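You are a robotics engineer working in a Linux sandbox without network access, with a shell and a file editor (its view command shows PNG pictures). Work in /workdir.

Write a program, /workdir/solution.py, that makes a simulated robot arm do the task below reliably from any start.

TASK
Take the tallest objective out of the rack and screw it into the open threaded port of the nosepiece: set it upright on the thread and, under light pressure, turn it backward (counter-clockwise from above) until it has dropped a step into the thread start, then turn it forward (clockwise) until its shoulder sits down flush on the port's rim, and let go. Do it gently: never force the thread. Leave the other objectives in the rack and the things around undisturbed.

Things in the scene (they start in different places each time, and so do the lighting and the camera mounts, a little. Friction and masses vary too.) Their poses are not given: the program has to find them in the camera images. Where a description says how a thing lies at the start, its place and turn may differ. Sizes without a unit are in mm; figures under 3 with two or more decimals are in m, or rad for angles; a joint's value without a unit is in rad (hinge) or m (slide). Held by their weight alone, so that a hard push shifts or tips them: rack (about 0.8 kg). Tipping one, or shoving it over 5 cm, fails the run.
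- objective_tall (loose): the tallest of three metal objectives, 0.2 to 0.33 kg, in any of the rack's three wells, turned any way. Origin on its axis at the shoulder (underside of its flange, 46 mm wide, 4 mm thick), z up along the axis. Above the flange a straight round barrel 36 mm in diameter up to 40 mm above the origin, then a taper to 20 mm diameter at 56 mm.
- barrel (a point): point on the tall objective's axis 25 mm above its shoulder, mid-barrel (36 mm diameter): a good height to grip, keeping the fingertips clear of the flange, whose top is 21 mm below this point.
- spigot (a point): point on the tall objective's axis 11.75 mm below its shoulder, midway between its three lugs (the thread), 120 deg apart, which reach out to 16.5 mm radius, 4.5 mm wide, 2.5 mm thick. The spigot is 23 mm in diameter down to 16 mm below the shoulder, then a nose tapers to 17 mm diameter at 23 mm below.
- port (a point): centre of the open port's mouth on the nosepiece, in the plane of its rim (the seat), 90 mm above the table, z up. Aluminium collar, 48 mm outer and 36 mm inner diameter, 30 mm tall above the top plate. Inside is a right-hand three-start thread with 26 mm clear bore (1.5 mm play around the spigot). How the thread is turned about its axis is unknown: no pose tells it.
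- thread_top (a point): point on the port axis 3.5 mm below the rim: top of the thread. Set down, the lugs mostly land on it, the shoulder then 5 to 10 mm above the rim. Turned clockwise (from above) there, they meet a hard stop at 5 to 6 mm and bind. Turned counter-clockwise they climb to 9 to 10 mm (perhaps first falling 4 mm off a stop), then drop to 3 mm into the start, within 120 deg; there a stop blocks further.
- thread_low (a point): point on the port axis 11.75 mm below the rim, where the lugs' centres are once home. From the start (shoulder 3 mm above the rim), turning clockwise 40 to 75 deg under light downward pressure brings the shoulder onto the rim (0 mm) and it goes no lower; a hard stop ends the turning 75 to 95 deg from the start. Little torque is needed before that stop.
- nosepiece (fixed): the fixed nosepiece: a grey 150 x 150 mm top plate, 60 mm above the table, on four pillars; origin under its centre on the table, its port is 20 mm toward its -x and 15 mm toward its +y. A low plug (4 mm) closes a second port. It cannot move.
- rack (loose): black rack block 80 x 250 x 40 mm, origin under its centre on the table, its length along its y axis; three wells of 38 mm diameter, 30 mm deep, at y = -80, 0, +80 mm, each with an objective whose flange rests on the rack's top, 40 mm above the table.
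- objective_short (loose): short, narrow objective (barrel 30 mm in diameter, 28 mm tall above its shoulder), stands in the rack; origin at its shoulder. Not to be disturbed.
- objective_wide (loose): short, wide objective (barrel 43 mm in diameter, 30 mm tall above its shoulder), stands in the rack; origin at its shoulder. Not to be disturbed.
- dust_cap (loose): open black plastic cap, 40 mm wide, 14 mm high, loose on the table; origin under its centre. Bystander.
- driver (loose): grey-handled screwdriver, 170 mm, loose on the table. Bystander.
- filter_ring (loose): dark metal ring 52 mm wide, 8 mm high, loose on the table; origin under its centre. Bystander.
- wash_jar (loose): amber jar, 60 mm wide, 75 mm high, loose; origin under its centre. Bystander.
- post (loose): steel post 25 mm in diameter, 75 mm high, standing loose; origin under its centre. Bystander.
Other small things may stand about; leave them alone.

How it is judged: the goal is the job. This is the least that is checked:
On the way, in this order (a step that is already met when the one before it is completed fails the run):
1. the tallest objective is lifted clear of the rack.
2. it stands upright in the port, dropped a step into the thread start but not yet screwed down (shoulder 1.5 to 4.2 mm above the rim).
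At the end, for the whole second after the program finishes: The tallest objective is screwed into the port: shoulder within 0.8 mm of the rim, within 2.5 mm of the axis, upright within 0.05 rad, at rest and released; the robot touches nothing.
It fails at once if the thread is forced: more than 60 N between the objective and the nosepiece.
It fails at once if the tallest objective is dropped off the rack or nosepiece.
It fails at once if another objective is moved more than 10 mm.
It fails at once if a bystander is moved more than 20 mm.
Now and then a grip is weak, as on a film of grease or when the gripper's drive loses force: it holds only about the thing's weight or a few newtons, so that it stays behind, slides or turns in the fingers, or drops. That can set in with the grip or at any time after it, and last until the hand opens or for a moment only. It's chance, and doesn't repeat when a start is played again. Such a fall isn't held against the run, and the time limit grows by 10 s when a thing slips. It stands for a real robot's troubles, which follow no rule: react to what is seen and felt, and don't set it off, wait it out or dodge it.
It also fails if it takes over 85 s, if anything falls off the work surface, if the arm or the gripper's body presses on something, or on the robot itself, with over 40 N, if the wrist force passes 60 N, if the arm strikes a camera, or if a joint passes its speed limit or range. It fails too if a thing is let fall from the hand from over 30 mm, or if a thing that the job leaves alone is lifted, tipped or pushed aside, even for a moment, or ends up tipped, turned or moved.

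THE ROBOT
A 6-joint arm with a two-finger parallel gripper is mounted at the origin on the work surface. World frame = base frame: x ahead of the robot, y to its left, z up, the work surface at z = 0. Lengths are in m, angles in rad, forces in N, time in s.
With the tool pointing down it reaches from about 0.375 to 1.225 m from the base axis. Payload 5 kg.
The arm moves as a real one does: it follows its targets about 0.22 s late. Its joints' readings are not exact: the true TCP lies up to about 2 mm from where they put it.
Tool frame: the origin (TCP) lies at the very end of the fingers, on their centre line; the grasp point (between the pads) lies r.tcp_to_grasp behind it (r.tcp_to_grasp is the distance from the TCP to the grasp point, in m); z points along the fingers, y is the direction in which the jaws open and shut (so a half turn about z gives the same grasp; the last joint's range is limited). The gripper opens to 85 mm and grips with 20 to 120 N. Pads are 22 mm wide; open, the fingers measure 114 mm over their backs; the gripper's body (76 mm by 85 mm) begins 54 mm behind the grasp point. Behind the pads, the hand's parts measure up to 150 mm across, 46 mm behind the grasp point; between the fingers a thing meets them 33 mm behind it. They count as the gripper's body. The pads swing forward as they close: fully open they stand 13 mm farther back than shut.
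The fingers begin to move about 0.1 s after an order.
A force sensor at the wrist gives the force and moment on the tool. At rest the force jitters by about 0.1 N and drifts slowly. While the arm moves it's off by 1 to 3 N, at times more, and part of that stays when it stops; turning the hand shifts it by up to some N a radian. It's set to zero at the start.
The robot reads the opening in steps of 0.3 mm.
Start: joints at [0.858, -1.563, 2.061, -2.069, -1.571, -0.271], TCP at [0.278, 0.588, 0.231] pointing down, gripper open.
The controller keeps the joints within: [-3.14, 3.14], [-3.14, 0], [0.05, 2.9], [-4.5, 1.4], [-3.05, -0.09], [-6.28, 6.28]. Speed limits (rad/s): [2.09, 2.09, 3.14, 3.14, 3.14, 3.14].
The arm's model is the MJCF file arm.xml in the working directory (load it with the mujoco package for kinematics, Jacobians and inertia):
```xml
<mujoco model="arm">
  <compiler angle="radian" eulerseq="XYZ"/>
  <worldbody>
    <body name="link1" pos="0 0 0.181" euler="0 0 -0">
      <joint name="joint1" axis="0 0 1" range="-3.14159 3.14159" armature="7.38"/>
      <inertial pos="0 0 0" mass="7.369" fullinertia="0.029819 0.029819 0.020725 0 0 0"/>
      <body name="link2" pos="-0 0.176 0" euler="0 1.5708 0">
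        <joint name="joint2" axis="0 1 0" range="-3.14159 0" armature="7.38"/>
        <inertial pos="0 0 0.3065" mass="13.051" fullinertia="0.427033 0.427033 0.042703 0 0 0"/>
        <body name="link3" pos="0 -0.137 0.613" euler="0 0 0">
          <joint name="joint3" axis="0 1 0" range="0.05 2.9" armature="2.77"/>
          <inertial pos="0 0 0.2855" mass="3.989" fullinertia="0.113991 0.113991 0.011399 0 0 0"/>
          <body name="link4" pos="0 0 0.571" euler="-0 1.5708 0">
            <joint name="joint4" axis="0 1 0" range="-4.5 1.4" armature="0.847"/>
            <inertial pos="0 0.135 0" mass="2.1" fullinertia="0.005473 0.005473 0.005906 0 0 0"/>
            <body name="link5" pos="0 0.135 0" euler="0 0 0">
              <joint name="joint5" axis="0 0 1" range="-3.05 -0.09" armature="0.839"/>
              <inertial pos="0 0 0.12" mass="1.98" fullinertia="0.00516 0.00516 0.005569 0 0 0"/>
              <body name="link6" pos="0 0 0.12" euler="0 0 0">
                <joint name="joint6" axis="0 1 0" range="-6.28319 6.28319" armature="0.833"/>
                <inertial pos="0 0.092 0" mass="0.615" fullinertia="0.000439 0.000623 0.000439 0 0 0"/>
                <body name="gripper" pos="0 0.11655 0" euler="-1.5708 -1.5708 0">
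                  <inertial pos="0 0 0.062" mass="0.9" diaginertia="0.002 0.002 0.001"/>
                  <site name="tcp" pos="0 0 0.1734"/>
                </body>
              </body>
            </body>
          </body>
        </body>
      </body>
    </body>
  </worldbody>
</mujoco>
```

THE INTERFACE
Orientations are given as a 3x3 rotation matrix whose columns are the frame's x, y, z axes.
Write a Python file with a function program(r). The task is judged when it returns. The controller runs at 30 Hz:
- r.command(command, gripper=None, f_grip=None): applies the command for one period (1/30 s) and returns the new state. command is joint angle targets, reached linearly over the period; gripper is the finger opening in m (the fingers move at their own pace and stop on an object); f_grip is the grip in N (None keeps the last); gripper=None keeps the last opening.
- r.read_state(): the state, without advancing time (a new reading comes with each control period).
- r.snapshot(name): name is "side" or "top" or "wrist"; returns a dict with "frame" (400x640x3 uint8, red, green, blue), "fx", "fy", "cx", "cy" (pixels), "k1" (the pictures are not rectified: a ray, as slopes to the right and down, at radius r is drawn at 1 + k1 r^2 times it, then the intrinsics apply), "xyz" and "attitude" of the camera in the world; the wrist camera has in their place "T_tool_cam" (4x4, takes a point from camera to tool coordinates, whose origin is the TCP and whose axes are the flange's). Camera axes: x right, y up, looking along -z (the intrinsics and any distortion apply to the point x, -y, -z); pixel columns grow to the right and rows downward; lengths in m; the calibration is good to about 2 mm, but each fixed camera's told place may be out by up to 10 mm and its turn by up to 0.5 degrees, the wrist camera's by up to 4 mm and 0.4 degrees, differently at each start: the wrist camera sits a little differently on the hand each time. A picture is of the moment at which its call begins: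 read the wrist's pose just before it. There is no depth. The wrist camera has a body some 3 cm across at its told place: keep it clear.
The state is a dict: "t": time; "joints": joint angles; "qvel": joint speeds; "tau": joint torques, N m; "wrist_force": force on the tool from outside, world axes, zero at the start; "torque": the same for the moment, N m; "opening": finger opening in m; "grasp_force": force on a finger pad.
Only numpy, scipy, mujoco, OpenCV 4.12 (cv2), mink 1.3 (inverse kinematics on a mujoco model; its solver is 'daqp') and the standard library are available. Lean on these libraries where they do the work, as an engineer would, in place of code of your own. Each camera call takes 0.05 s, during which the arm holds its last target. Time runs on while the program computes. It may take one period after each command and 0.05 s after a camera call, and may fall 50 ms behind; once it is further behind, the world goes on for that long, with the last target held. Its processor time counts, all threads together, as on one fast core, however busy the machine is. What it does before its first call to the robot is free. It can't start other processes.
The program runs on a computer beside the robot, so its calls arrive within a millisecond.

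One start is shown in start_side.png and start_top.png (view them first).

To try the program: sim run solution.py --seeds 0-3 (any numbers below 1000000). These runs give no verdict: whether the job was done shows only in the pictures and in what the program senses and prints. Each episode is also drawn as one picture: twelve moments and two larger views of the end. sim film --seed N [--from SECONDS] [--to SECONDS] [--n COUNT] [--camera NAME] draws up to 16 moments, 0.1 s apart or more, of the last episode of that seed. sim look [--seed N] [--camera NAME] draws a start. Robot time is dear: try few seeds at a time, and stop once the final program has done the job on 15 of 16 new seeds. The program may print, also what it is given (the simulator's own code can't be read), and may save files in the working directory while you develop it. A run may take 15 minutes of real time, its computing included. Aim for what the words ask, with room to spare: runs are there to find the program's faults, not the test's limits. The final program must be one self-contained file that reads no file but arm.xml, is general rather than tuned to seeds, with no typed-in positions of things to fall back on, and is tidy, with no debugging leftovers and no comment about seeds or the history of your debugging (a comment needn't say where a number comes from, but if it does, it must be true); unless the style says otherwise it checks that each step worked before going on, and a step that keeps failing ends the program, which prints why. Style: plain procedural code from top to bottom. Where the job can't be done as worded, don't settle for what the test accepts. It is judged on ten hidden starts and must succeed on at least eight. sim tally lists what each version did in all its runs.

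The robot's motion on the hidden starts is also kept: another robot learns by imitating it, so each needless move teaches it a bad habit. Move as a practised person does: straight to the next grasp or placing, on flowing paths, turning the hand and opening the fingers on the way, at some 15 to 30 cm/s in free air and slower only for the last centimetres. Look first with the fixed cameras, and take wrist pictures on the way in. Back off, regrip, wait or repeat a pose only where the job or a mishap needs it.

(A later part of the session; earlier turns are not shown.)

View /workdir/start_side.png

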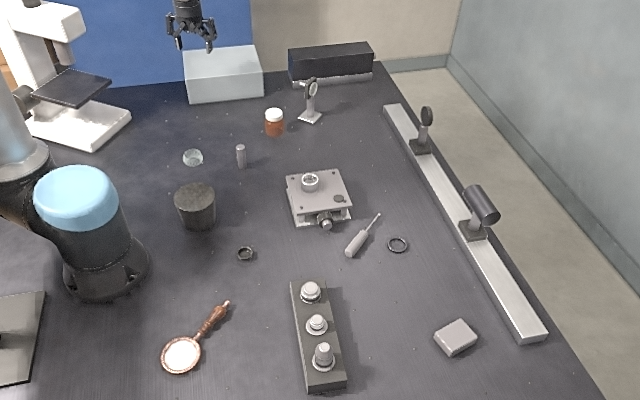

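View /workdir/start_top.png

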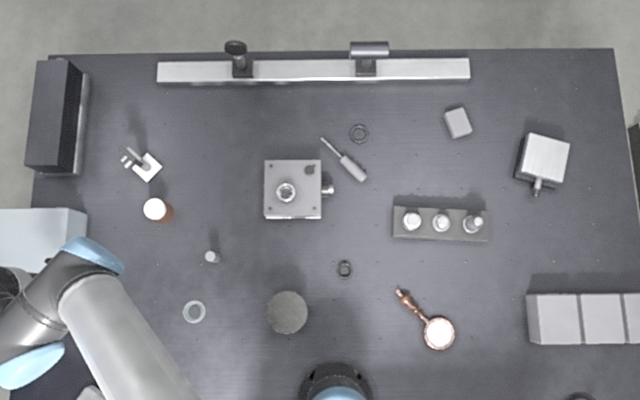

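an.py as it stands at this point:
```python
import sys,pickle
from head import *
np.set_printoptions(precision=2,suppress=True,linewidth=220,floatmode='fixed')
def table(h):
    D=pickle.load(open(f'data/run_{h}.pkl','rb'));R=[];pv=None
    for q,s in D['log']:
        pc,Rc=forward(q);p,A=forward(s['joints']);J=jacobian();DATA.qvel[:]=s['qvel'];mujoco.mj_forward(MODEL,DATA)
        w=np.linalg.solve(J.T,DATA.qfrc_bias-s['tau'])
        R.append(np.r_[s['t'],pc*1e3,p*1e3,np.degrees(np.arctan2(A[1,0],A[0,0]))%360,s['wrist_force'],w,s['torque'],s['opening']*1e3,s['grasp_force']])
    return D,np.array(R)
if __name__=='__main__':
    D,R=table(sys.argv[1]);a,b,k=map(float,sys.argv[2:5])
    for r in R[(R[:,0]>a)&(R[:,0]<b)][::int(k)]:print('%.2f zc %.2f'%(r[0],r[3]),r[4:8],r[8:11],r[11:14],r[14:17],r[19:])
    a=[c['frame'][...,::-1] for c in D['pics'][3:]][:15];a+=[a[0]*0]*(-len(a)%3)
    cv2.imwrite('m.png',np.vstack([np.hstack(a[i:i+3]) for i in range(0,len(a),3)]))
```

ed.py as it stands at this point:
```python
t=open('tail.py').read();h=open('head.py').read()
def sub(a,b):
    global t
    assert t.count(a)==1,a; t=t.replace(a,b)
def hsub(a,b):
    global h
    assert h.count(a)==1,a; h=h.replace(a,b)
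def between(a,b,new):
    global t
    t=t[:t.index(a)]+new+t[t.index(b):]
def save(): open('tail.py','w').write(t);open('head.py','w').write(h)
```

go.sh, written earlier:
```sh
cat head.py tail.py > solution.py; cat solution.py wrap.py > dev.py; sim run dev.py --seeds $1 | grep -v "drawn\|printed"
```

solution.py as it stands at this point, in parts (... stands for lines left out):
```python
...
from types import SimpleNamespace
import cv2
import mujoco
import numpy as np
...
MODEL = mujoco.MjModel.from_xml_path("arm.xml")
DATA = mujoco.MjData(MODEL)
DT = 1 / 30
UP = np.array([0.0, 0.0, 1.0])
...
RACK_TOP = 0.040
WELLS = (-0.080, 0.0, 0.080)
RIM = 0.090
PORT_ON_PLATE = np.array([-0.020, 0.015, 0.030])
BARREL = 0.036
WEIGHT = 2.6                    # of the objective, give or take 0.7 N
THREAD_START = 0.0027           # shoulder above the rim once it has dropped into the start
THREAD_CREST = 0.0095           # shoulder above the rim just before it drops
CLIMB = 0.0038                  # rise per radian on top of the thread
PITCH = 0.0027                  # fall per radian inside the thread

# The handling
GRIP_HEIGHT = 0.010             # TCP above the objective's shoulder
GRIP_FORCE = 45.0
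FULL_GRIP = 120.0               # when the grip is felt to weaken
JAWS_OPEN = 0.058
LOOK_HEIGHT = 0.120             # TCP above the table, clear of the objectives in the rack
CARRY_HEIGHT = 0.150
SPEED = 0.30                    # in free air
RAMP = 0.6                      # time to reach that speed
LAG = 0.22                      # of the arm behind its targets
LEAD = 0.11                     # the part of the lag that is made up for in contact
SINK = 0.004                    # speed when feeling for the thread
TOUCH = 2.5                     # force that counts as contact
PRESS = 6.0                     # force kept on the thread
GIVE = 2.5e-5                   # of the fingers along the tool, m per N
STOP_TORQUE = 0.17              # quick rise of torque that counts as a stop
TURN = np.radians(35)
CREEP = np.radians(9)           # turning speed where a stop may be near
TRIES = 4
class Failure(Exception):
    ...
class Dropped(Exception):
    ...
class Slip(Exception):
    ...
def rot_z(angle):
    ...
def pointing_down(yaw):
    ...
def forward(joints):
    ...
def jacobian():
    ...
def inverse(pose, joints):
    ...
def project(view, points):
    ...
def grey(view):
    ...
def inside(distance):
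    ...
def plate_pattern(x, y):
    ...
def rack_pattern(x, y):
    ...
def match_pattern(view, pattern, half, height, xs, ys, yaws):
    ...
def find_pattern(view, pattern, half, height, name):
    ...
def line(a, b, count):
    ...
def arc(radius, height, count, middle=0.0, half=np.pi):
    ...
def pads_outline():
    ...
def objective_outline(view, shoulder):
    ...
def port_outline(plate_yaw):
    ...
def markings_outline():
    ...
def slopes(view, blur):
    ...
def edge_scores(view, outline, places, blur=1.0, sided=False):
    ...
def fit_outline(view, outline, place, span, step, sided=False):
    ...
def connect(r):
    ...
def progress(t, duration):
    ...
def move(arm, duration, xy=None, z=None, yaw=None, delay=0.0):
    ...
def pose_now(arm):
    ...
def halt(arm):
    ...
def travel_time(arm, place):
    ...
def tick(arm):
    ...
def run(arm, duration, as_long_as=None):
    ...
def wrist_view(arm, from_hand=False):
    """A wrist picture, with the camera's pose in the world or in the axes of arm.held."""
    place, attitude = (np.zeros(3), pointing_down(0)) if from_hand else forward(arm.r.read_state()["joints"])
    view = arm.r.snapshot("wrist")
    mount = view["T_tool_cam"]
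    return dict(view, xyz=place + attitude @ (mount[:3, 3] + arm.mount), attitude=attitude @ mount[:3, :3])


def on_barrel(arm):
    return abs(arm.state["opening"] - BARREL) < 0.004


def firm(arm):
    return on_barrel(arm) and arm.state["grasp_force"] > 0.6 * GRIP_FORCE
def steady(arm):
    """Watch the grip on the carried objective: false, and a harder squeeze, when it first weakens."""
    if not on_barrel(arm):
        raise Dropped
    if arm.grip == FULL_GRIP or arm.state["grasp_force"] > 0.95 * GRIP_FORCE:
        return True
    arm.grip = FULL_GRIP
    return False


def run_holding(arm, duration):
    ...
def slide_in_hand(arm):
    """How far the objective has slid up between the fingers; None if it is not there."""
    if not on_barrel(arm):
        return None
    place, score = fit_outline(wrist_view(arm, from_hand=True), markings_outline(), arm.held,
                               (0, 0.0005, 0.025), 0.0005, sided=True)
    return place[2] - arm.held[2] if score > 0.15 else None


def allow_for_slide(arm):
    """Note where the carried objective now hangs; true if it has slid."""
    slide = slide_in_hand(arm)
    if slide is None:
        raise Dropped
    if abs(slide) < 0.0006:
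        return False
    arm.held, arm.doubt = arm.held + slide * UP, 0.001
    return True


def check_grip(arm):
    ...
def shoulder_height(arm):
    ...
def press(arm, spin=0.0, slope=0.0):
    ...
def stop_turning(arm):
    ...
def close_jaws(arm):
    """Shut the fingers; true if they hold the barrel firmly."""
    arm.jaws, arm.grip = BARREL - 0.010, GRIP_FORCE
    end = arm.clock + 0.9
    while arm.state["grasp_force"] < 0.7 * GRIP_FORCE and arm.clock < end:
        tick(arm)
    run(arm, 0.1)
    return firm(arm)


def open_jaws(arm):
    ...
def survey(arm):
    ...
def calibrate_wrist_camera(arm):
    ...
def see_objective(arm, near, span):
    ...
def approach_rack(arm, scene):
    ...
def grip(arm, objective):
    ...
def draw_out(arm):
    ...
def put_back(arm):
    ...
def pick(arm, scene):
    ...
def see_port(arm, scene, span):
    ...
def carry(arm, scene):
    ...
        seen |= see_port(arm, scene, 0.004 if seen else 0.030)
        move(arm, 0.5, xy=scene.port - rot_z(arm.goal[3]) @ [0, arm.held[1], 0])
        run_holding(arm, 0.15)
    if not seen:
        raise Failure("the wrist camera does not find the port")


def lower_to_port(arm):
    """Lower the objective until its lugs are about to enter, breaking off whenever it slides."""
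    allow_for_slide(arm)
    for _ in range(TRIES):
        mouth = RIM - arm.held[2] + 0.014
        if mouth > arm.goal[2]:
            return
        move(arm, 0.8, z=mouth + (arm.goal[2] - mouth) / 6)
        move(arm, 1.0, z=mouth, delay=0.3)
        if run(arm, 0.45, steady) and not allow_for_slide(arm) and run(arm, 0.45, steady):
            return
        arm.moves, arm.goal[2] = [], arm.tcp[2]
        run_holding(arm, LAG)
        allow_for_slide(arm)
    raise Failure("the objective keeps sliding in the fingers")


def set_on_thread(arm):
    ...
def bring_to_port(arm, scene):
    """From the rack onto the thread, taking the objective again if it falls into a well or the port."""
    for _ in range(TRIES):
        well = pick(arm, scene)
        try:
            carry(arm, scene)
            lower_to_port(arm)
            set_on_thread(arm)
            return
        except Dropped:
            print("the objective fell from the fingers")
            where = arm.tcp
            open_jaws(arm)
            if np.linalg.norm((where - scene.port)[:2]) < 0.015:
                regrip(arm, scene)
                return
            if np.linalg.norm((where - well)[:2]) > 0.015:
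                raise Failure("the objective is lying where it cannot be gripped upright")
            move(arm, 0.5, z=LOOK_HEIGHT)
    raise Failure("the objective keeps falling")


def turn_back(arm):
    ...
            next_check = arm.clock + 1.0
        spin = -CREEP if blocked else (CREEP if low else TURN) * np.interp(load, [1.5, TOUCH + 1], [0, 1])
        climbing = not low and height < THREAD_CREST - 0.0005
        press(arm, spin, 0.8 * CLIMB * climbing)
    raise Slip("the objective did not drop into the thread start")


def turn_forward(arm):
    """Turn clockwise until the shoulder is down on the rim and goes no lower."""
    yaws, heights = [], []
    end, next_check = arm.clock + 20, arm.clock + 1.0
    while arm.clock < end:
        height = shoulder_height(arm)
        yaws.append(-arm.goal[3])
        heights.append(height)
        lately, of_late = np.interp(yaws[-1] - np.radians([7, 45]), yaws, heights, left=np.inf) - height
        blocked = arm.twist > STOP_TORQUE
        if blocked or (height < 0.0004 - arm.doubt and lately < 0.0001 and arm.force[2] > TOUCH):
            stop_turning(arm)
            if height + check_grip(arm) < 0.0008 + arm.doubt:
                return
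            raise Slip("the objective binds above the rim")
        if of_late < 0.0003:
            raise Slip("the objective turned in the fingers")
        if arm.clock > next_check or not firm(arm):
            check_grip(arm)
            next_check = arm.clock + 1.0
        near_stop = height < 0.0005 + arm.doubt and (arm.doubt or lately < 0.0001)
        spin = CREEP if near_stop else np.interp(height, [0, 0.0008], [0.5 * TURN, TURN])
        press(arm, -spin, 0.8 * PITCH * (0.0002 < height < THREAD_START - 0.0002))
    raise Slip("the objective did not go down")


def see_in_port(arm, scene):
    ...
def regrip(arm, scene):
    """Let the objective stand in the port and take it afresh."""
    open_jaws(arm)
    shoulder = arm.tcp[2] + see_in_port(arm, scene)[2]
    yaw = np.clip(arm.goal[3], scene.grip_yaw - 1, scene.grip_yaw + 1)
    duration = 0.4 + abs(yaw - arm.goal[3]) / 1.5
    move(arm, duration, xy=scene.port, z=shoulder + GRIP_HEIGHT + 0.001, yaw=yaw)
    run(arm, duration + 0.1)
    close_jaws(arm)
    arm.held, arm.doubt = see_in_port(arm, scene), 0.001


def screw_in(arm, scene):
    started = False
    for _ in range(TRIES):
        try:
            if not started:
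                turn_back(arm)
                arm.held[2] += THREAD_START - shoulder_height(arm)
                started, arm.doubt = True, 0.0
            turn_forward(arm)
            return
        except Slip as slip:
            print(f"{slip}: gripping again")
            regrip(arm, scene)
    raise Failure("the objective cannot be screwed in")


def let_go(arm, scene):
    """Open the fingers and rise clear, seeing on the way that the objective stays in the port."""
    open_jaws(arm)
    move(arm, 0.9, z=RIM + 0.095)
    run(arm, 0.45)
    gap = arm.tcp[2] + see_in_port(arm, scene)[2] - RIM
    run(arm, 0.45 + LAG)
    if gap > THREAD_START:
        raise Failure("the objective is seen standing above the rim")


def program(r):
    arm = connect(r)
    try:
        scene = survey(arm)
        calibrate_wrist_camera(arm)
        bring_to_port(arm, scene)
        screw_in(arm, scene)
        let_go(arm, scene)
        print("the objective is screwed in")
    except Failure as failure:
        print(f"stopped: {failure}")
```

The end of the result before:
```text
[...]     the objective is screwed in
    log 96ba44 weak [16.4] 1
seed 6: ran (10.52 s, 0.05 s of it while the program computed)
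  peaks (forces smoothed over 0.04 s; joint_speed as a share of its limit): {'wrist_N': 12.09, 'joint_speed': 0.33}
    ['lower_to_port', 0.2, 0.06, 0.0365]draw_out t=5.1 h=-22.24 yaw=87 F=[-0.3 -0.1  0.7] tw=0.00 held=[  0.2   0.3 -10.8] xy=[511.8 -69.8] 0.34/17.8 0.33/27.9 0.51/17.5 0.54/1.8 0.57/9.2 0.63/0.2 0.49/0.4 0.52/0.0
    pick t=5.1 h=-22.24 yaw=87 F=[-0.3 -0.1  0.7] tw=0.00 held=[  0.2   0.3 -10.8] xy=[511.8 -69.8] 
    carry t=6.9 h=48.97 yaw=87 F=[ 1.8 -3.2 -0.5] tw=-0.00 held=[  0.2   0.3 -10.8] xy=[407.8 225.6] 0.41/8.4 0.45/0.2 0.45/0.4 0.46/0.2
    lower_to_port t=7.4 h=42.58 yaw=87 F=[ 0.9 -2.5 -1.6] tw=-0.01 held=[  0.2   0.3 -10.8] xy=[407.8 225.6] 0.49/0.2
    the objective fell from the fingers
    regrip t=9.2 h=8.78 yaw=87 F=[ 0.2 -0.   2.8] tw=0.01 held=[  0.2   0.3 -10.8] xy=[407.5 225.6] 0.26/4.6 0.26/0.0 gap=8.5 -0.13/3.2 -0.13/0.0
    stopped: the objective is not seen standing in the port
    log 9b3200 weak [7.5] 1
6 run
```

```bash
cd /workdir; python an.py 9b3200 6.9 9.3 3; sim film --seed 6 --from 7.0 --to 9.4 --n 9 --camera wrist; ls -t pics | head -1 | xargs -I{} cp pics/{} m2.png
```

View /workdir/m2.png

```text
6.98 zc 149.96 [405.64 218.55 149.84  86.58] [-1.82  0.72 -1.95] [ 0.99 10.72 -3.28] [-2.99  0.09 -0.33] [-0.04 34.93 44.98]
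7.08 zc 147.83 [406.34 221.99 149.80  86.57] [-2.67  0.60 -1.84] [ 0.73  6.38 -1.61] [-1.72  0.28 -0.23] [-0.06 34.93 44.98]
7.18 zc 143.27 [407.00 223.90 148.96  86.57] [-1.73  0.22 -1.78] [-1.27  2.99  1.53] [-0.78  0.23 -0.10] [-0.06 34.93 44.98]
7.28 zc 136.54 [407.41 224.83 146.46  86.57] [-1.86  0.10  0.77] [-3.12  0.75  4.48] [-0.50 -0.04 -0.08] [-0.03 36.41  0.00]
7.38 zc 146.46 [407.29 225.20 143.40  86.56] [-2.12  0.10 -3.05] [ 10.09   4.71 -18.90] [-1.04  0.67 -0.00] [ -0.05  31.38 119.83]
7.48 zc 146.46 [407.46 225.40 144.25  86.56] [-1.77 -0.33 -2.04] [ 0.45  1.02 -2.39] [-0.33 -0.07 -0.09] [ -0.05  31.38 119.21]
7.58 zc 146.46 [407.70 225.52 145.40  86.56] [-2.00 -0.29  0.37] [-0.52 -0.06  1.66] [-0.08  0.01 -0.01] [-0.03 44.70  0.00]
7.73 zc 143.58 [407.79 225.56 146.16  86.56] [-1.79  0.36  0.57] [-1.46 -0.88  2.60] [0.09 0.06 0.02] [-0.03 58.02  0.00]
7.83 zc 124.94 [407.95 225.61 144.77  86.56] [-1.70  0.63  1.33] [-15.95  -6.61  24.63] [ 1.35 -0.60 -0.00] [-0.03 58.02  0.00]
7.93 zc 111.64 [408.13 225.66 136.81  86.57] [-1.76  0.18  1.34] [-9.37 -3.62 12.96] [ 0.79 -0.75 -0.02] [-0.03 58.02  0.00]
8.03 zc 109.53 [407.90 225.62 125.34  86.56] [-2.16 -0.12 -1.02] [  7.28   2.97 -12.16] [-0.53  0.15 -0.01] [-0.04 58.02  0.00]
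8.13 zc 109.53 [407.60 225.58 117.07  86.56] [-2.53  0.04 -0.34] [  8.31   3.23 -14.11] [-0.69  0.26 -0.07] [-0.05 58.02  0.00]
8.23 zc 109.53 [407.47 225.57 112.85  86.56] [-1.61  0.17 -0.41] [ 4.70  2.03 -7.63] [-0.44  0.22 -0.01] [-0.04 58.02  0.00]
8.33 zc 109.53 [407.47 225.58 110.98  86.56] [-2.23  0.56  0.04] [ 2.74  1.03 -4.05] [-0.21  0.19  0.03] [-0.03 44.70  0.00]
8.43 zc 109.53 [407.47 225.58 110.14  86.56] [-1.92  0.76  0.01] [ 0.93  0.59 -1.53] [-0.17  0.05 -0.07] [-0.03 29.90  0.00]
8.53 zc 109.53 [407.47 225.59 109.78  86.56] [-2.18  0.63  0.19] [ 0.65  0.32 -0.77] [-0.08  0.08  0.04] [-0.02 26.05  0.00]
8.63 zc 109.53 [407.48 225.59 109.64  86.56] [-2.10  0.51  0.20] [ 0.06  0.18 -0.39] [ 0.00 -0.00 -0.03] [-0.03 26.05  0.00]
8.73 zc 109.53 [407.48 225.59 109.57  86.56] [-1.99  0.64  0.35] [ 0.27  0.28 -0.23] [ 0.03  0.01 -0.03] [-0.04 26.05  0.00]
8.83 zc 109.53 [407.48 225.60 109.55  86.56] [-2.15  0.72  0.39] [0.13 0.27 0.04] [-0.07  0.10 -0.03] [-0.04 26.05  0.00]
8.93 zc 109.53 [407.48 225.59 109.54  86.56] [-1.99  0.69  0.27] [ 0.21  0.25 -0.14] [ 0.01  0.10 -0.02] [-0.04 26.05  0.00]
9.03 zc 109.53 [407.48 225.59 109.53  86.56] [-2.24  0.68  0.23] [ 0.35 -0.17  0.02] [0.07 0.16 0.05] [-0.02 26.05  0.00]
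9.13 zc 109.53 [407.48 225.59 109.53  86.56] [-2.10  0.62  0.09] [ 0.01 -0.07 -0.16] [ 0.05 -0.00  0.04] [-0.03 26.05  0.00]
picture: /workdir/pics/part_0_6.png
```

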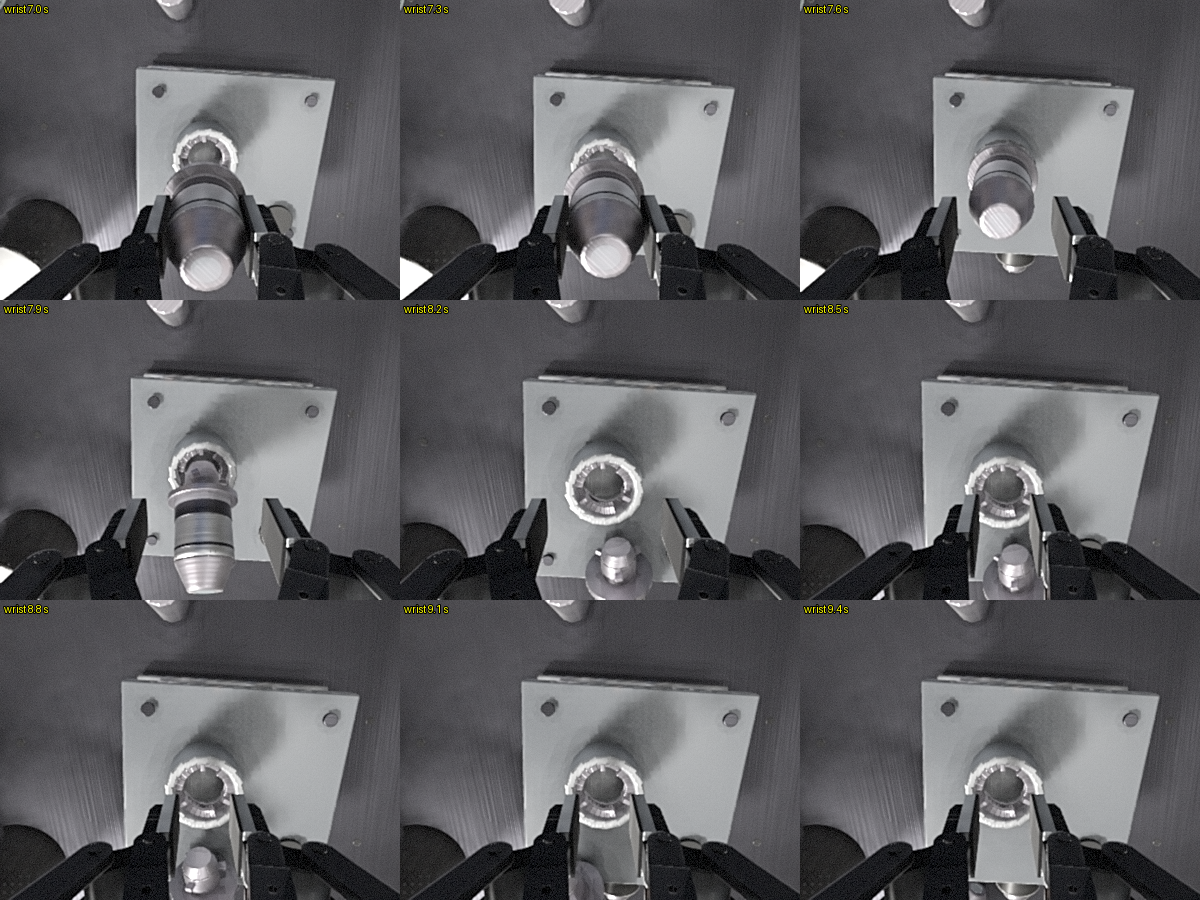

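```bash
cd /workdir; python - <<'E'
from ed import *
hsub("JAWS_OPEN = 0.058\n","JAWS_OPEN = 0.058\nJAWS_SHUT = 0.026               # narrower than the barrel, wider than the objective's top\n")
sub("BARREL - 0.010","JAWS_SHUT")
sub("def on_barrel",'''def empty(arm):
    return arm.state["opening"] < JAWS_SHUT + 0.001


def on_barrel''')
sub("    if not on_barrel(arm):\n        raise Dropped","    if empty(arm):\n        raise Dropped")
sub("    if not on_barrel(arm):\n        return None\n","")
sub("None if it is not there","None if it is not seen there")
sub("(0, 0.0005, 0.025)","(0, 0.0005, 0.035)")
sub('''    if slide is None:
        raise Dropped
    if abs(slide) < 0.0006:''','''    if slide is None or abs(slide) < 0.0007:''')
sub("duration = 0.4 + abs(yaw - arm.goal[3]) / 1.5","duration = 0.4 + max(abs(yaw - arm.goal[3]) / 1.5, abs(shoulder + GRIP_HEIGHT - arm.goal[2]) / 0.1)")
sub("gap > THREAD_START:","gap > 0.004:")
sub('''            if height + check_grip(arm) < 0.0008 + arm.doubt:
                return
''','''            if height + check_grip(arm) < 0.0008 + arm.doubt:
                return height
''')
sub('and goes no lower."""','and goes no lower; gives its height."""')
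sub('''            turn_forward(arm)
            return
''','''            return turn_forward(arm)
''')
sub("def screw_in(arm, scene):\n",'def screw_in(arm, scene):\n    """Find the thread start and screw down, with a fresh grip after any slip."""\n')
sub("        screw_in(arm, scene)\n","        height = screw_in(arm, scene)\n")
sub('print("the objective is screwed in")','print(f"the objective is screwed in, its shoulder {abs(height) * 1000:.1f} mm from the rim by feel")')
save()
E
cat > data/inject <<'E'
{'9b3200':['lower_to_port',.2,.06,.0365],'150591':['carry',.8,.03,.0362]}
E
sh go.sh 6,11; sed -n '/motion and sensing/,$p' solution.py
```

```text
seed 6: ran (21.52 s, 0.05 s of it while the program computed)
  peaks (forces smoothed over 0.04 s; joint_speed as a share of its limit): {'wrist_N': 12.09, 'joint_speed': 0.33}
    ['lower_to_port', 0.2, 0.06, 0.0365]draw_out t=5.1 h=-22.24 yaw=87 F=[-0.3 -0.1  0.7] tw=0.00 held=[  0.2   0.3 -10.8] xy=[511.8 -69.8] 0.34/17.8 0.33/27.9 0.51/17.5 0.54/1.8 0.57/9.2 0.63/0.2 0.49/0.4 0.52/0.0
    pick t=5.1 h=-22.24 yaw=87 F=[-0.3 -0.1  0.7] tw=0.00 held=[  0.2   0.3 -10.8] xy=[511.8 -69.8] 
    carry t=6.9 h=48.97 yaw=87 F=[ 1.8 -3.2 -0.5] tw=-0.00 held=[  0.2   0.3 -10.8] xy=[407.8 225.6] 0.41/8.4 0.45/0.2 0.45/0.4 0.46/0.2
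    lower_to_port t=8.4 h=16.22 yaw=87 F=[0.2 0.3 0.1] tw=-0.00 held=[  0.2   0.3 -29.3] xy=[407.8 225.6] 0.49/0.2 0.47/18.5 0.47/0.1
    set_on_thread t=10.6 h=5.65 yaw=87 F=[-0.1 -0.2  3.2] tw=-0.01 held=[  0.2   0.3 -29.3] xy=[407.8 225.6] 0.47/0.7
    turn_back t=11.1 h=7.15 yaw=102 F=[ 0.1 -0.6  5.4] tw=-0.03 held=[  0.2   0.3 -28.3] xy=[407.8 225.6] 0.48/1.1
    the objective slid in the fingers: gripping again
    regrip t=12.5 h=5.36 yaw=102 F=[-3.  -0.5  9.9] tw=-0.03 held=[ -0.4   0.1 -11.3] xy=[407.5 225.6] 0.47/1.1 0.47/0.7 gap=5.1 0.50/0.7 0.50/0.3 gap=5.1
    turn_back t=16.8 h=2.56 yaw=181 F=[-0.6 -0.3  5.8] tw=-0.01 held=[ -0.4   0.1 -11.3] xy=[407.2 225.4] 0.52/0.2 0.52/0.2 0.51/0.3 0.51/0.3 0.51/0.2
    turn_forward t=18.8 h=0.08 yaw=124 F=[0.6 1.4 5.8] tw=-0.01 held=[ -0.4   0.1 -11.2] xy=[407.2 225.4] 0.51/0.3 0.53/0.1
    let_go t=20.2 h=82.40 yaw=124 F=[1.1 0.3 1.7] tw=-0.00 held=[ -0.4   0.1 -11.2] xy=[407.2 225.4] 0.51/5.4 0.51/0.2 gap=-0.8
    the objective is screwed in, its shoulder 0.1 mm from the rim by feel
    log 9b3200 weak [9.9] 41
seed 11: ran (19.64 s, 0.06 s of it while the program computed)
  peaks (forces smoothed over 0.04 s; joint_speed as a share of its limit): {'wrist_N': 13.5, 'joint_speed': 0.4}
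    ['carry', 0.8, 0.03, 0.0362]draw_out t=5.3 h=-22.25 yaw=90 F=[-2.3  0.8  2.2] tw=0.01 held=[ -0.2   0.  -10.8] xy=[ 419.5 -155. ] 0.35/15.2 0.26/20.9 0.51/10.6 0.58/5.5 0.52/10.9 0.61/1.3 0.41/0.2 0.42/0.1
    pick t=5.3 h=-22.25 yaw=90 F=[-2.3  0.8  2.2] tw=0.01 held=[ -0.2   0.  -10.8] xy=[ 419.5 -155. ] 
    carry t=7.4 h=49.07 yaw=90 F=[-0.5 -3.2 -0.4] tw=0.00 held=[ -0.2   0.  -10.8] xy=[576.8 221.3] 0.42/16.3 0.42/0.1 0.45/0.5 0.45/0.1
    lower_to_port t=8.3 h=20.14 yaw=90 F=[ 0.  -1.6  0.4] tw=-0.02 held=[ -0.2   0.  -10.8] xy=[576.8 221.3] 0.48/0.6 0.48/0.6
    set_on_thread t=9.1 h=11.04 yaw=90 F=[-2.7 -1.   2.6] tw=-0.01 held=[ -0.2   0.  -10.8] xy=[576.8 221.3] 0.49/0.6
    turn_back t=14.8 h=3.73 yaw=186 F=[-0.9 -0.3  6.8] tw=0.01 held=[ -0.2   0.  -10.8] xy=[575.3 220. ] 0.46/0.6 0.42/0.6 0.39/0.9 0.45/0.9 0.49/0.9 0.49/0.8 0.50/0.8
    turn_forward t=16.9 h=0.12 yaw=126 F=[-0.2  0.5  5.8] tw=0.00 held=[ -0.2   0.  -11.9] xy=[575.3 220. ] 0.41/0.2 0.37/0.2 0.37/0.3
    let_go t=18.3 h=81.73 yaw=126 F=[1.  0.1 1.5] tw=0.01 held=[ -0.2   0.  -11.9] xy=[575.3 220. ] 0.37/2.1 0.38/3.1 gap=2.3
    the objective is screwed in, its shoulder 0.1 mm from the rim by feel
    log 150591 weak [6.2] 1
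2 run
# ---------------------------------------------------------------- motion and sensing

def connect(r):
    """What the steps share. Poses are (x, y, z, yaw) of the TCP."""
    state = r.read_state()
    tcp, attitude = forward(state["joints"])
    return SimpleNamespace(
        r=r, state=state, clock=state["t"], joints=state["joints"], tcp=tcp,
        goal=np.r_[tcp, np.arctan2(attitude[1, 0], attitude[0, 0])],    # pose when all moves are done
        moves=[], velocity=np.zeros(4), jaws=JAWS_OPEN, grip=GRIP_FORCE,
        force=np.zeros(3), force_drift=np.zeros(3), twist=0.0, mean_torque=0.0,
        mount=np.zeros(3),                      # correction to the wrist camera's told place
        held=-GRIP_HEIGHT * UP,                 # shoulder from the TCP, in level axes that turn with the hand
        doubt=0.0)                              # how far the height in that may be out


def progress(t, duration):
    """Share of a move done at time t: smooth start, even speed, smooth end."""
    ramp = min(RAMP, duration / 2)
    times = np.array([t, t - duration + ramp])
    u = np.clip(times / ramp, 0, 1)
    covered = ramp * (u ** 3 - u ** 4 / 2) + np.maximum(times - ramp, 0)
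    return (covered[0] - covered[1]) / (duration - ramp)


def move(arm, duration, xy=None, z=None, yaw=None, delay=0.0):
    """Order a move. Moves that overlap in time add up to one flowing path."""
    goal = arm.goal.copy()
    if xy is not None:
        goal[:2] = xy[:2]
    if z is not None:
        goal[2] = z
    if yaw is not None:
        goal[3] = yaw
    arm.moves.append((arm.clock + delay, duration, goal - arm.goal))
    arm.goal = goal


def pose_now(arm):
    return arm.goal - sum(shift * (1 - progress(arm.clock - start, duration))
                          for start, duration, shift in arm.moves)


def halt(arm):
    arm.goal, arm.moves, arm.velocity = pose_now(arm), [], np.zeros(4)


def travel_time(arm, place):
    return max(np.linalg.norm(place[:2] - arm.goal[:2]) / SPEED + RAMP, 1.0)


def tick(arm):
    """Run one control period and bring the measurements up to date."""
    arm.clock += np.clip(arm.r.read_state()["t"] + DT - arm.clock, DT, 1.4 * DT)
    arm.moves = [m for m in arm.moves if m[0] + m[1] > arm.clock]
    arm.joints = inverse(pose_now(arm) + LEAD * arm.velocity, arm.joints)
    before, state = arm.state, arm.r.command(arm.joints, arm.jaws, arm.grip)
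    arm.state, arm.clock = state, max(arm.clock, state["t"] - 0.1)
    arm.tcp, _ = forward(state["joints"])

    # The wrist sensor is quick but drifts as the hand turns; the joint torques tell the drift.
    DATA.qvel[:] = state["qvel"]
    DATA.qacc[:] = (state["qvel"] - before["qvel"]) / (state["t"] - before["t"])
    mujoco.mj_inverse(MODEL, DATA)
    from_joints = np.linalg.solve(jacobian().T, DATA.qfrc_inverse - state["tau"])[:3]
    arm.force_drift += (state["wrist_force"] - from_joints - arm.force_drift) * DT / 0.4
    arm.force = state["wrist_force"] - arm.force_drift + WEIGHT * UP
    arm.twist = state["torque"][2] - arm.mean_torque
    arm.mean_torque += arm.twist * DT / 0.4


def run(arm, duration, as_long_as=None):
    """Let the ordered moves go on; false if cut short because the condition ceased to hold."""
    end = arm.clock + duration
    while arm.clock < end - 1e-6:
        tick(arm)
        if as_long_as and not as_long_as(arm):
            return False
    return True


def wrist_view(arm, from_hand=False):
    """A wrist picture, with the camera's pose in the world or in the axes of arm.held."""
    place, attitude = (np.zeros(3), pointing_down(0)) if from_hand else forward(arm.r.read_state()["joints"])
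    view = arm.r.snapshot("wrist")
    mount = view["T_tool_cam"]
    return dict(view, xyz=place + attitude @ (mount[:3, 3] + arm.mount), attitude=attitude @ mount[:3, :3])


def empty(arm):
    return arm.state["opening"] < JAWS_SHUT + 0.001


def on_barrel(arm):
    return abs(arm.state["opening"] - BARREL) < 0.004


def firm(arm):
    return on_barrel(arm) and arm.state["grasp_force"] > 0.6 * GRIP_FORCE


def steady(arm):
    """Watch the grip on the carried objective: false, and a harder squeeze, when it first weakens."""
    if empty(arm):
        raise Dropped
    if arm.grip == FULL_GRIP or arm.state["grasp_force"] > 0.95 * GRIP_FORCE:
        return True
    arm.grip = FULL_GRIP
    return False


def run_holding(arm, duration):
    end = arm.clock + duration
    if not run(arm, duration, steady):
        run(arm, end - arm.clock, steady)


def slide_in_hand(arm):
    """How far the objective has slid up between the fingers; None if it is not seen there."""
    place, score = fit_outline(wrist_view(arm, from_hand=True), markings_outline(), arm.held,
                               (0, 0.0005, 0.035), 0.0005, sided=True)
    return place[2] - arm.held[2] if score > 0.15 else None


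def allow_for_slide(arm):
    """Note where the carried objective now hangs; true if it has slid."""
    slide = slide_in_hand(arm)
    if slide is None or abs(slide) < 0.0007:
        return False
    arm.held, arm.doubt = arm.held + slide * UP, 0.001
    return True


def check_grip(arm):
    """Make sure of the grip while screwing; gives what little the objective has slid."""
    slide = slide_in_hand(arm)
    if slide is None or abs(slide) > 0.0009 or not firm(arm):
        arm.held = arm.held + (slide or 0) * UP
        raise Slip("the objective slid in the fingers")
    return slide


def shoulder_height(arm):
    """Of the held objective above the rim, allowing for the give of the fingers."""
    return arm.tcp[2] + arm.held[2] - RIM + GIVE * max(arm.force[2], 0)


def press(arm, spin=0.0, slope=0.0):
    """One period of pressing lightly down, yielding sideways, and turning along a given slope."""
    side = np.linalg.norm(arm.force[:2])
    sideways = arm.force[:2] / max(side, 1) * np.interp(side, [2, 15], [0, 0.004])
    rise = np.interp(arm.force[2], [1.5, TOUCH + 0.5, PRESS, PRESS + 30], [-SINK, -0.0007, 0, 0.0045])
    arm.velocity[3] += 0.6 * (spin - arm.velocity[3])
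    arm.velocity[:3] += 0.7 * (np.r_[sideways, rise + slope * arm.velocity[3]] - arm.velocity[:3])
    arm.goal = arm.goal + arm.velocity * DT
    tick(arm)


def stop_turning(arm):
    """Stop at once, taking back the part of the turn that the arm has yet to make."""
    arm.goal[3] -= (LAG - LEAD) * arm.velocity[3]
    halt(arm)
    tick(arm)


def close_jaws(arm):
    """Shut the fingers; true if they hold the barrel firmly."""
    arm.jaws, arm.grip = JAWS_SHUT, GRIP_FORCE
    end = arm.clock + 0.9
    while arm.state["grasp_force"] < 0.7 * GRIP_FORCE and arm.clock < end:
        tick(arm)
    run(arm, 0.1)
    return firm(arm)


def open_jaws(arm):
    halt(arm)
    arm.jaws = JAWS_OPEN
    end = arm.clock + 1.5
    while arm.state["opening"] < 0.045:
        if arm.clock > end:
            raise Failure("the fingers do not open")
        tick(arm)


# ---------------------------------------------------------------- the steps

def survey(arm):
    """Find the port and the tall objective in the fixed cameras, to a centimetre or two."""
    top, side = arm.r.snapshot("top"), arm.r.snapshot("side")
    plate, plate_yaw = find_pattern(top, plate_pattern, 0.110, RIM - PORT_ON_PLATE[2], "nosepiece")
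    rack, rack_yaw = find_pattern(top, rack_pattern, 0.125, RACK_TOP + 0.025, "rack")
    wells = [np.r_[rack[:2], RACK_TOP] + rot_z(rack_yaw) @ [0, y, 0] for y in WELLS]
    wells.sort(key=lambda w: -fit_outline(side, objective_outline(side, w), w, (0.032, 0.032, 0), 0.002)[1])
    return SimpleNamespace(port=plate + rot_z(plate_yaw) @ PORT_ON_PLATE, plate_yaw=plate_yaw,
                           wells=wells, grip_yaw=(rack_yaw + np.pi / 2) % np.pi)


def calibrate_wrist_camera(arm):
    """Find how the camera sits on the hand from where it sees the open fingers."""
    shift, score = fit_outline(wrist_view(arm, from_hand=True), pads_outline(), np.zeros(3), [0.005] * 3, 0.001)
    if score < 0.2:
        raise Failure("the wrist camera does not see the fingers")
    arm.mount = -pointing_down(0) @ shift


def see_objective(arm, near, span):
    """The upright tall objective's shoulder in a wrist picture; None if it is not near there."""
    view = wrist_view(arm)
    place, score = fit_outline(view, objective_outline(view, near), near, (span, span, 0), 0.0015)
    return place if score > 0.36 else None


def approach_rack(arm, scene):
    """Fly to the likeliest well, and on to the next if the wrist camera disagrees."""
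    for well in scene.wells:
        duration = travel_time(arm, well)
        move(arm, duration, xy=well, yaw=scene.grip_yaw)
        move(arm, 0.6 * duration, z=LOOK_HEIGHT, delay=0.5 * duration)
        run(arm, duration - 0.15)
        objective = see_objective(arm, well, 0.030)
        if objective is not None:
            return objective
    raise Failure("the tall objective is in none of the wells")


def grip(arm, objective):
    """Go down around the standing objective, with a last look on the way, and shut the fingers."""
    move(arm, 0.5, xy=objective)
    if arm.goal[2] > objective[2] + 0.060:
        move(arm, 1.0, z=objective[2] + GRIP_HEIGHT, delay=0.1)
        run(arm, 0.65)
        move(arm, 0.3, xy=see_objective(arm, objective, 0.006))
    else:
        move(arm, 0.45, z=objective[2] + GRIP_HEIGHT)
    run(arm, 0.55)
    return close_jaws(arm)


def draw_out(arm):
    """Start lifting the gripped objective out of its well; true if it comes along."""
    hang = RACK_TOP - arm.tcp[2] - GIVE * max(arm.force[2], 0)
    arm.held, _ = fit_outline(wrist_view(arm, from_hand=True), markings_outline(), hang * UP,
                              (0.005, 0.002, 0), 0.0005, sided=True)
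    move(arm, 0.5, z=arm.goal[2] + 0.012)
    move(arm, 1.1, z=CARRY_HEIGHT, delay=0.2)
    if not run(arm, 0.5, firm):
        return False
    slide = slide_in_hand(arm)
    return slide is not None and slide > -0.001 and run(arm, 0.22, firm)


def put_back(arm):
    """After a bad lift: lower the objective into its well if it hangs in the fingers, and open them."""
    halt(arm)
    slide = slide_in_hand(arm) if run(arm, LAG, on_barrel) else None
    if slide is not None:
        resting = RACK_TOP - arm.held[2] - slide + 0.002
        if resting < arm.tcp[2]:
            move(arm, 0.7, z=resting)
            run(arm, 0.7 + LAG, on_barrel)
    open_jaws(arm)


def pick(arm, scene):
    """Take the tall objective out of the rack; gives the place where it stood."""
    objective = approach_rack(arm, scene)
    for _ in range(TRIES):
        if not grip(arm, objective):
            open_jaws(arm)
        elif not draw_out(arm):
            put_back(arm)
        else:
            return objective
        print("the grip did not hold: gripping again")
        objective = see_objective(arm, objective, 0.009)
        if objective is None:
            move(arm, 0.7, z=LOOK_HEIGHT)
            run(arm, 0.5)
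            objective = approach_rack(arm, scene)
    raise Failure("the objective cannot be lifted")


def see_port(arm, scene, span):
    view = wrist_view(arm)
    port, _ = fit_outline(view, port_outline(scene.plate_yaw), scene.port, (span, span, 0), 0.0015)
    yaw = max(scene.plate_yaw + np.linspace(-0.035, 0.035, 11),
              key=lambda yaw: edge_scores(view, port_outline(yaw), port[None], 1.5)[0])
    port, score = fit_outline(view, port_outline(yaw), port, (0.001, 0.001, 0), 0.0005)
    if score > 0.25:
        scene.port, scene.plate_yaw = port, yaw
    return score > 0.25


def carry(arm, scene):
    """Bring the objective over the port, sighting the port on the way in."""
    duration = travel_time(arm, scene.port)
    move(arm, duration, xy=scene.port, delay=0.05)
    run_holding(arm, duration - 0.25)
    seen = False
    for _ in range(2):
        seen |= see_port(arm, scene, 0.004 if seen else 0.030)
        move(arm, 0.5, xy=scene.port - rot_z(arm.goal[3]) @ [0, arm.held[1], 0])
        run_holding(arm, 0.15)
    if not seen:
        raise Failure("the wrist camera does not find the port")


def lower_to_port(arm):
    """Lower the objective until its lugs are about to enter, breaking off whenever it slides."""
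    allow_for_slide(arm)
    for _ in range(TRIES):
        mouth = RIM - arm.held[2] + 0.014
        if mouth > arm.goal[2]:
            return
        move(arm, 0.8, z=mouth + (arm.goal[2] - mouth) / 6)
        move(arm, 1.0, z=mouth, delay=0.3)
        if run(arm, 0.45, steady) and not allow_for_slide(arm) and run(arm, 0.45, steady):
            return
        arm.moves, arm.goal[2] = [], arm.tcp[2]
        run_holding(arm, LAG)
        allow_for_slide(arm)
    raise Failure("the objective keeps sliding in the fingers")


def set_on_thread(arm):
    """Feel the way down until the lugs rest on the thread."""
    end = arm.clock + 8
    while arm.clock < end:
        press(arm)
        steady(arm)
        if arm.force[2] > TOUCH:
            allow_for_slide(arm)
            if shoulder_height(arm) < THREAD_CREST + 0.002:
                return
    raise Failure("the objective does not go into the port")


def bring_to_port(arm, scene):
    """From the rack onto the thread, taking the objective again if it falls into a well or the port."""
    for _ in range(TRIES):
        well = pick(arm, scene)
        try:
            carry(arm, scene)
            lower_to_port(arm)
            set_on_thread(arm)
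            return
        except Dropped:
            print("the objective fell from the fingers")
            where = arm.tcp
            open_jaws(arm)
            if np.linalg.norm((where - scene.port)[:2]) < 0.015:
                regrip(arm, scene)
                return
            if np.linalg.norm((where - well)[:2]) > 0.015:
                raise Failure("the objective is lying where it cannot be gripped upright")
            move(arm, 0.5, z=LOOK_HEIGHT)
    raise Failure("the objective keeps falling")


def turn_back(arm):
    """Turn counter-clockwise while the lugs bear, until they have dropped into the thread start."""
    highest = marked_height = shoulder_height(arm)
    first_yaw = marked_yaw = arm.goal[3]
    end, next_check = arm.clock + 20, arm.clock + 0.5
    while arm.clock < end and arm.goal[3] - first_yaw < np.radians(160):
        height, load = shoulder_height(arm), arm.force[2]
        highest = max(highest, height)
        low = height < THREAD_START + 0.0016 + arm.doubt
        blocked = arm.twist < -STOP_TORQUE
        if low and load > TOUCH + 1 and (blocked or highest - height > 0.0058):
            stop_turning(arm)
            check_grip(arm)
            return
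        if abs(height - marked_height) > 0.0005:
            marked_height, marked_yaw = height, arm.goal[3]
        if arm.goal[3] - marked_yaw > np.radians(45):
            raise Slip("the objective turned in the fingers")
        if arm.clock > next_check or not firm(arm):
            check_grip(arm)
            next_check = arm.clock + 1.0
        spin = -CREEP if blocked else (CREEP if low else TURN) * np.interp(load, [1.5, TOUCH + 1], [0, 1])
        climbing = not low and height < THREAD_CREST - 0.0005
        press(arm, spin, 0.8 * CLIMB * climbing)
    raise Slip("the objective did not drop into the thread start")


def turn_forward(arm):
    """Turn clockwise until the shoulder is down on the rim and goes no lower; gives its height."""
    yaws, heights = [], []
    end, next_check = arm.clock + 20, arm.clock + 1.0
    while arm.clock < end:
        height = shoulder_height(arm)
        yaws.append(-arm.goal[3])
        heights.append(height)
        lately, of_late = np.interp(yaws[-1] - np.radians([7, 45]), yaws, heights, left=np.inf) - height
        blocked = arm.twist > STOP_TORQUE
        if blocked or (height < 0.0004 - arm.doubt and lately < 0.0001 and arm.force[2] > TOUCH):
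            stop_turning(arm)
            if height + check_grip(arm) < 0.0008 + arm.doubt:
                return height
            raise Slip("the objective binds above the rim")
        if of_late < 0.0003:
            raise Slip("the objective turned in the fingers")
        if arm.clock > next_check or not firm(arm):
            check_grip(arm)
            next_check = arm.clock + 1.0
        near_stop = height < 0.0005 + arm.doubt and (arm.doubt or lately < 0.0001)
        spin = CREEP if near_stop else np.interp(height, [0, 0.0008], [0.5 * TURN, TURN])
        press(arm, -spin, 0.8 * PITCH * (0.0002 < height < THREAD_START - 0.0002))
    raise Slip("the objective did not go down")


def see_in_port(arm, scene):
    """The shoulder of the objective standing in the port, in the axes of arm.held."""
    middle = rot_z(-arm.goal[3]) @ (scene.port + THREAD_CREST / 2 * UP - arm.tcp)
    view = wrist_view(arm, from_hand=True)
    place, _ = fit_outline(view, markings_outline(), middle, (0.003, 0.002, 0.007), 0.001, sided=True)
    place, score = fit_outline(view, markings_outline(), place, (0.002, 0, 0.004), 0.0003, sided=True)
    if score < 0.15:
        raise Failure("the objective is not seen standing in the port")
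    return place


def regrip(arm, scene):
    """Let the objective stand in the port and take it afresh."""
    open_jaws(arm)
    shoulder = arm.tcp[2] + see_in_port(arm, scene)[2]
    yaw = np.clip(arm.goal[3], scene.grip_yaw - 1, scene.grip_yaw + 1)
    duration = 0.4 + max(abs(yaw - arm.goal[3]) / 1.5, abs(shoulder + GRIP_HEIGHT - arm.goal[2]) / 0.1)
    move(arm, duration, xy=scene.port, z=shoulder + GRIP_HEIGHT + 0.001, yaw=yaw)
    run(arm, duration + 0.1)
    close_jaws(arm)
    arm.held, arm.doubt = see_in_port(arm, scene), 0.001


def screw_in(arm, scene):
    """Find the thread start and screw down, with a fresh grip after any slip."""
    started = False
    for _ in range(TRIES):
        try:
            if not started:
                turn_back(arm)
                arm.held[2] += THREAD_START - shoulder_height(arm)
                started, arm.doubt = True, 0.0
            return turn_forward(arm)
        except Slip as slip:
            print(f"{slip}: gripping again")
            regrip(arm, scene)
    raise Failure("the objective cannot be screwed in")


def let_go(arm, scene):
    """Open the fingers and rise clear, seeing on the way that the objective stays in the port."""
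    open_jaws(arm)
    move(arm, 0.9, z=RIM + 0.095)
    run(arm, 0.45)
    gap = arm.tcp[2] + see_in_port(arm, scene)[2] - RIM
    run(arm, 0.45 + LAG)
    if gap > 0.004:
        raise Failure("the objective is seen standing above the rim")


def program(r):
    arm = connect(r)
    try:
        scene = survey(arm)
        calibrate_wrist_camera(arm)
        bring_to_port(arm, scene)
        height = screw_in(arm, scene)
        let_go(arm, scene)
        print(f"the objective is screwed in, its shoulder {abs(height) * 1000:.1f} mm from the rim by feel")
    except Failure as failure:
        print(f"stopped: {failure}")
```

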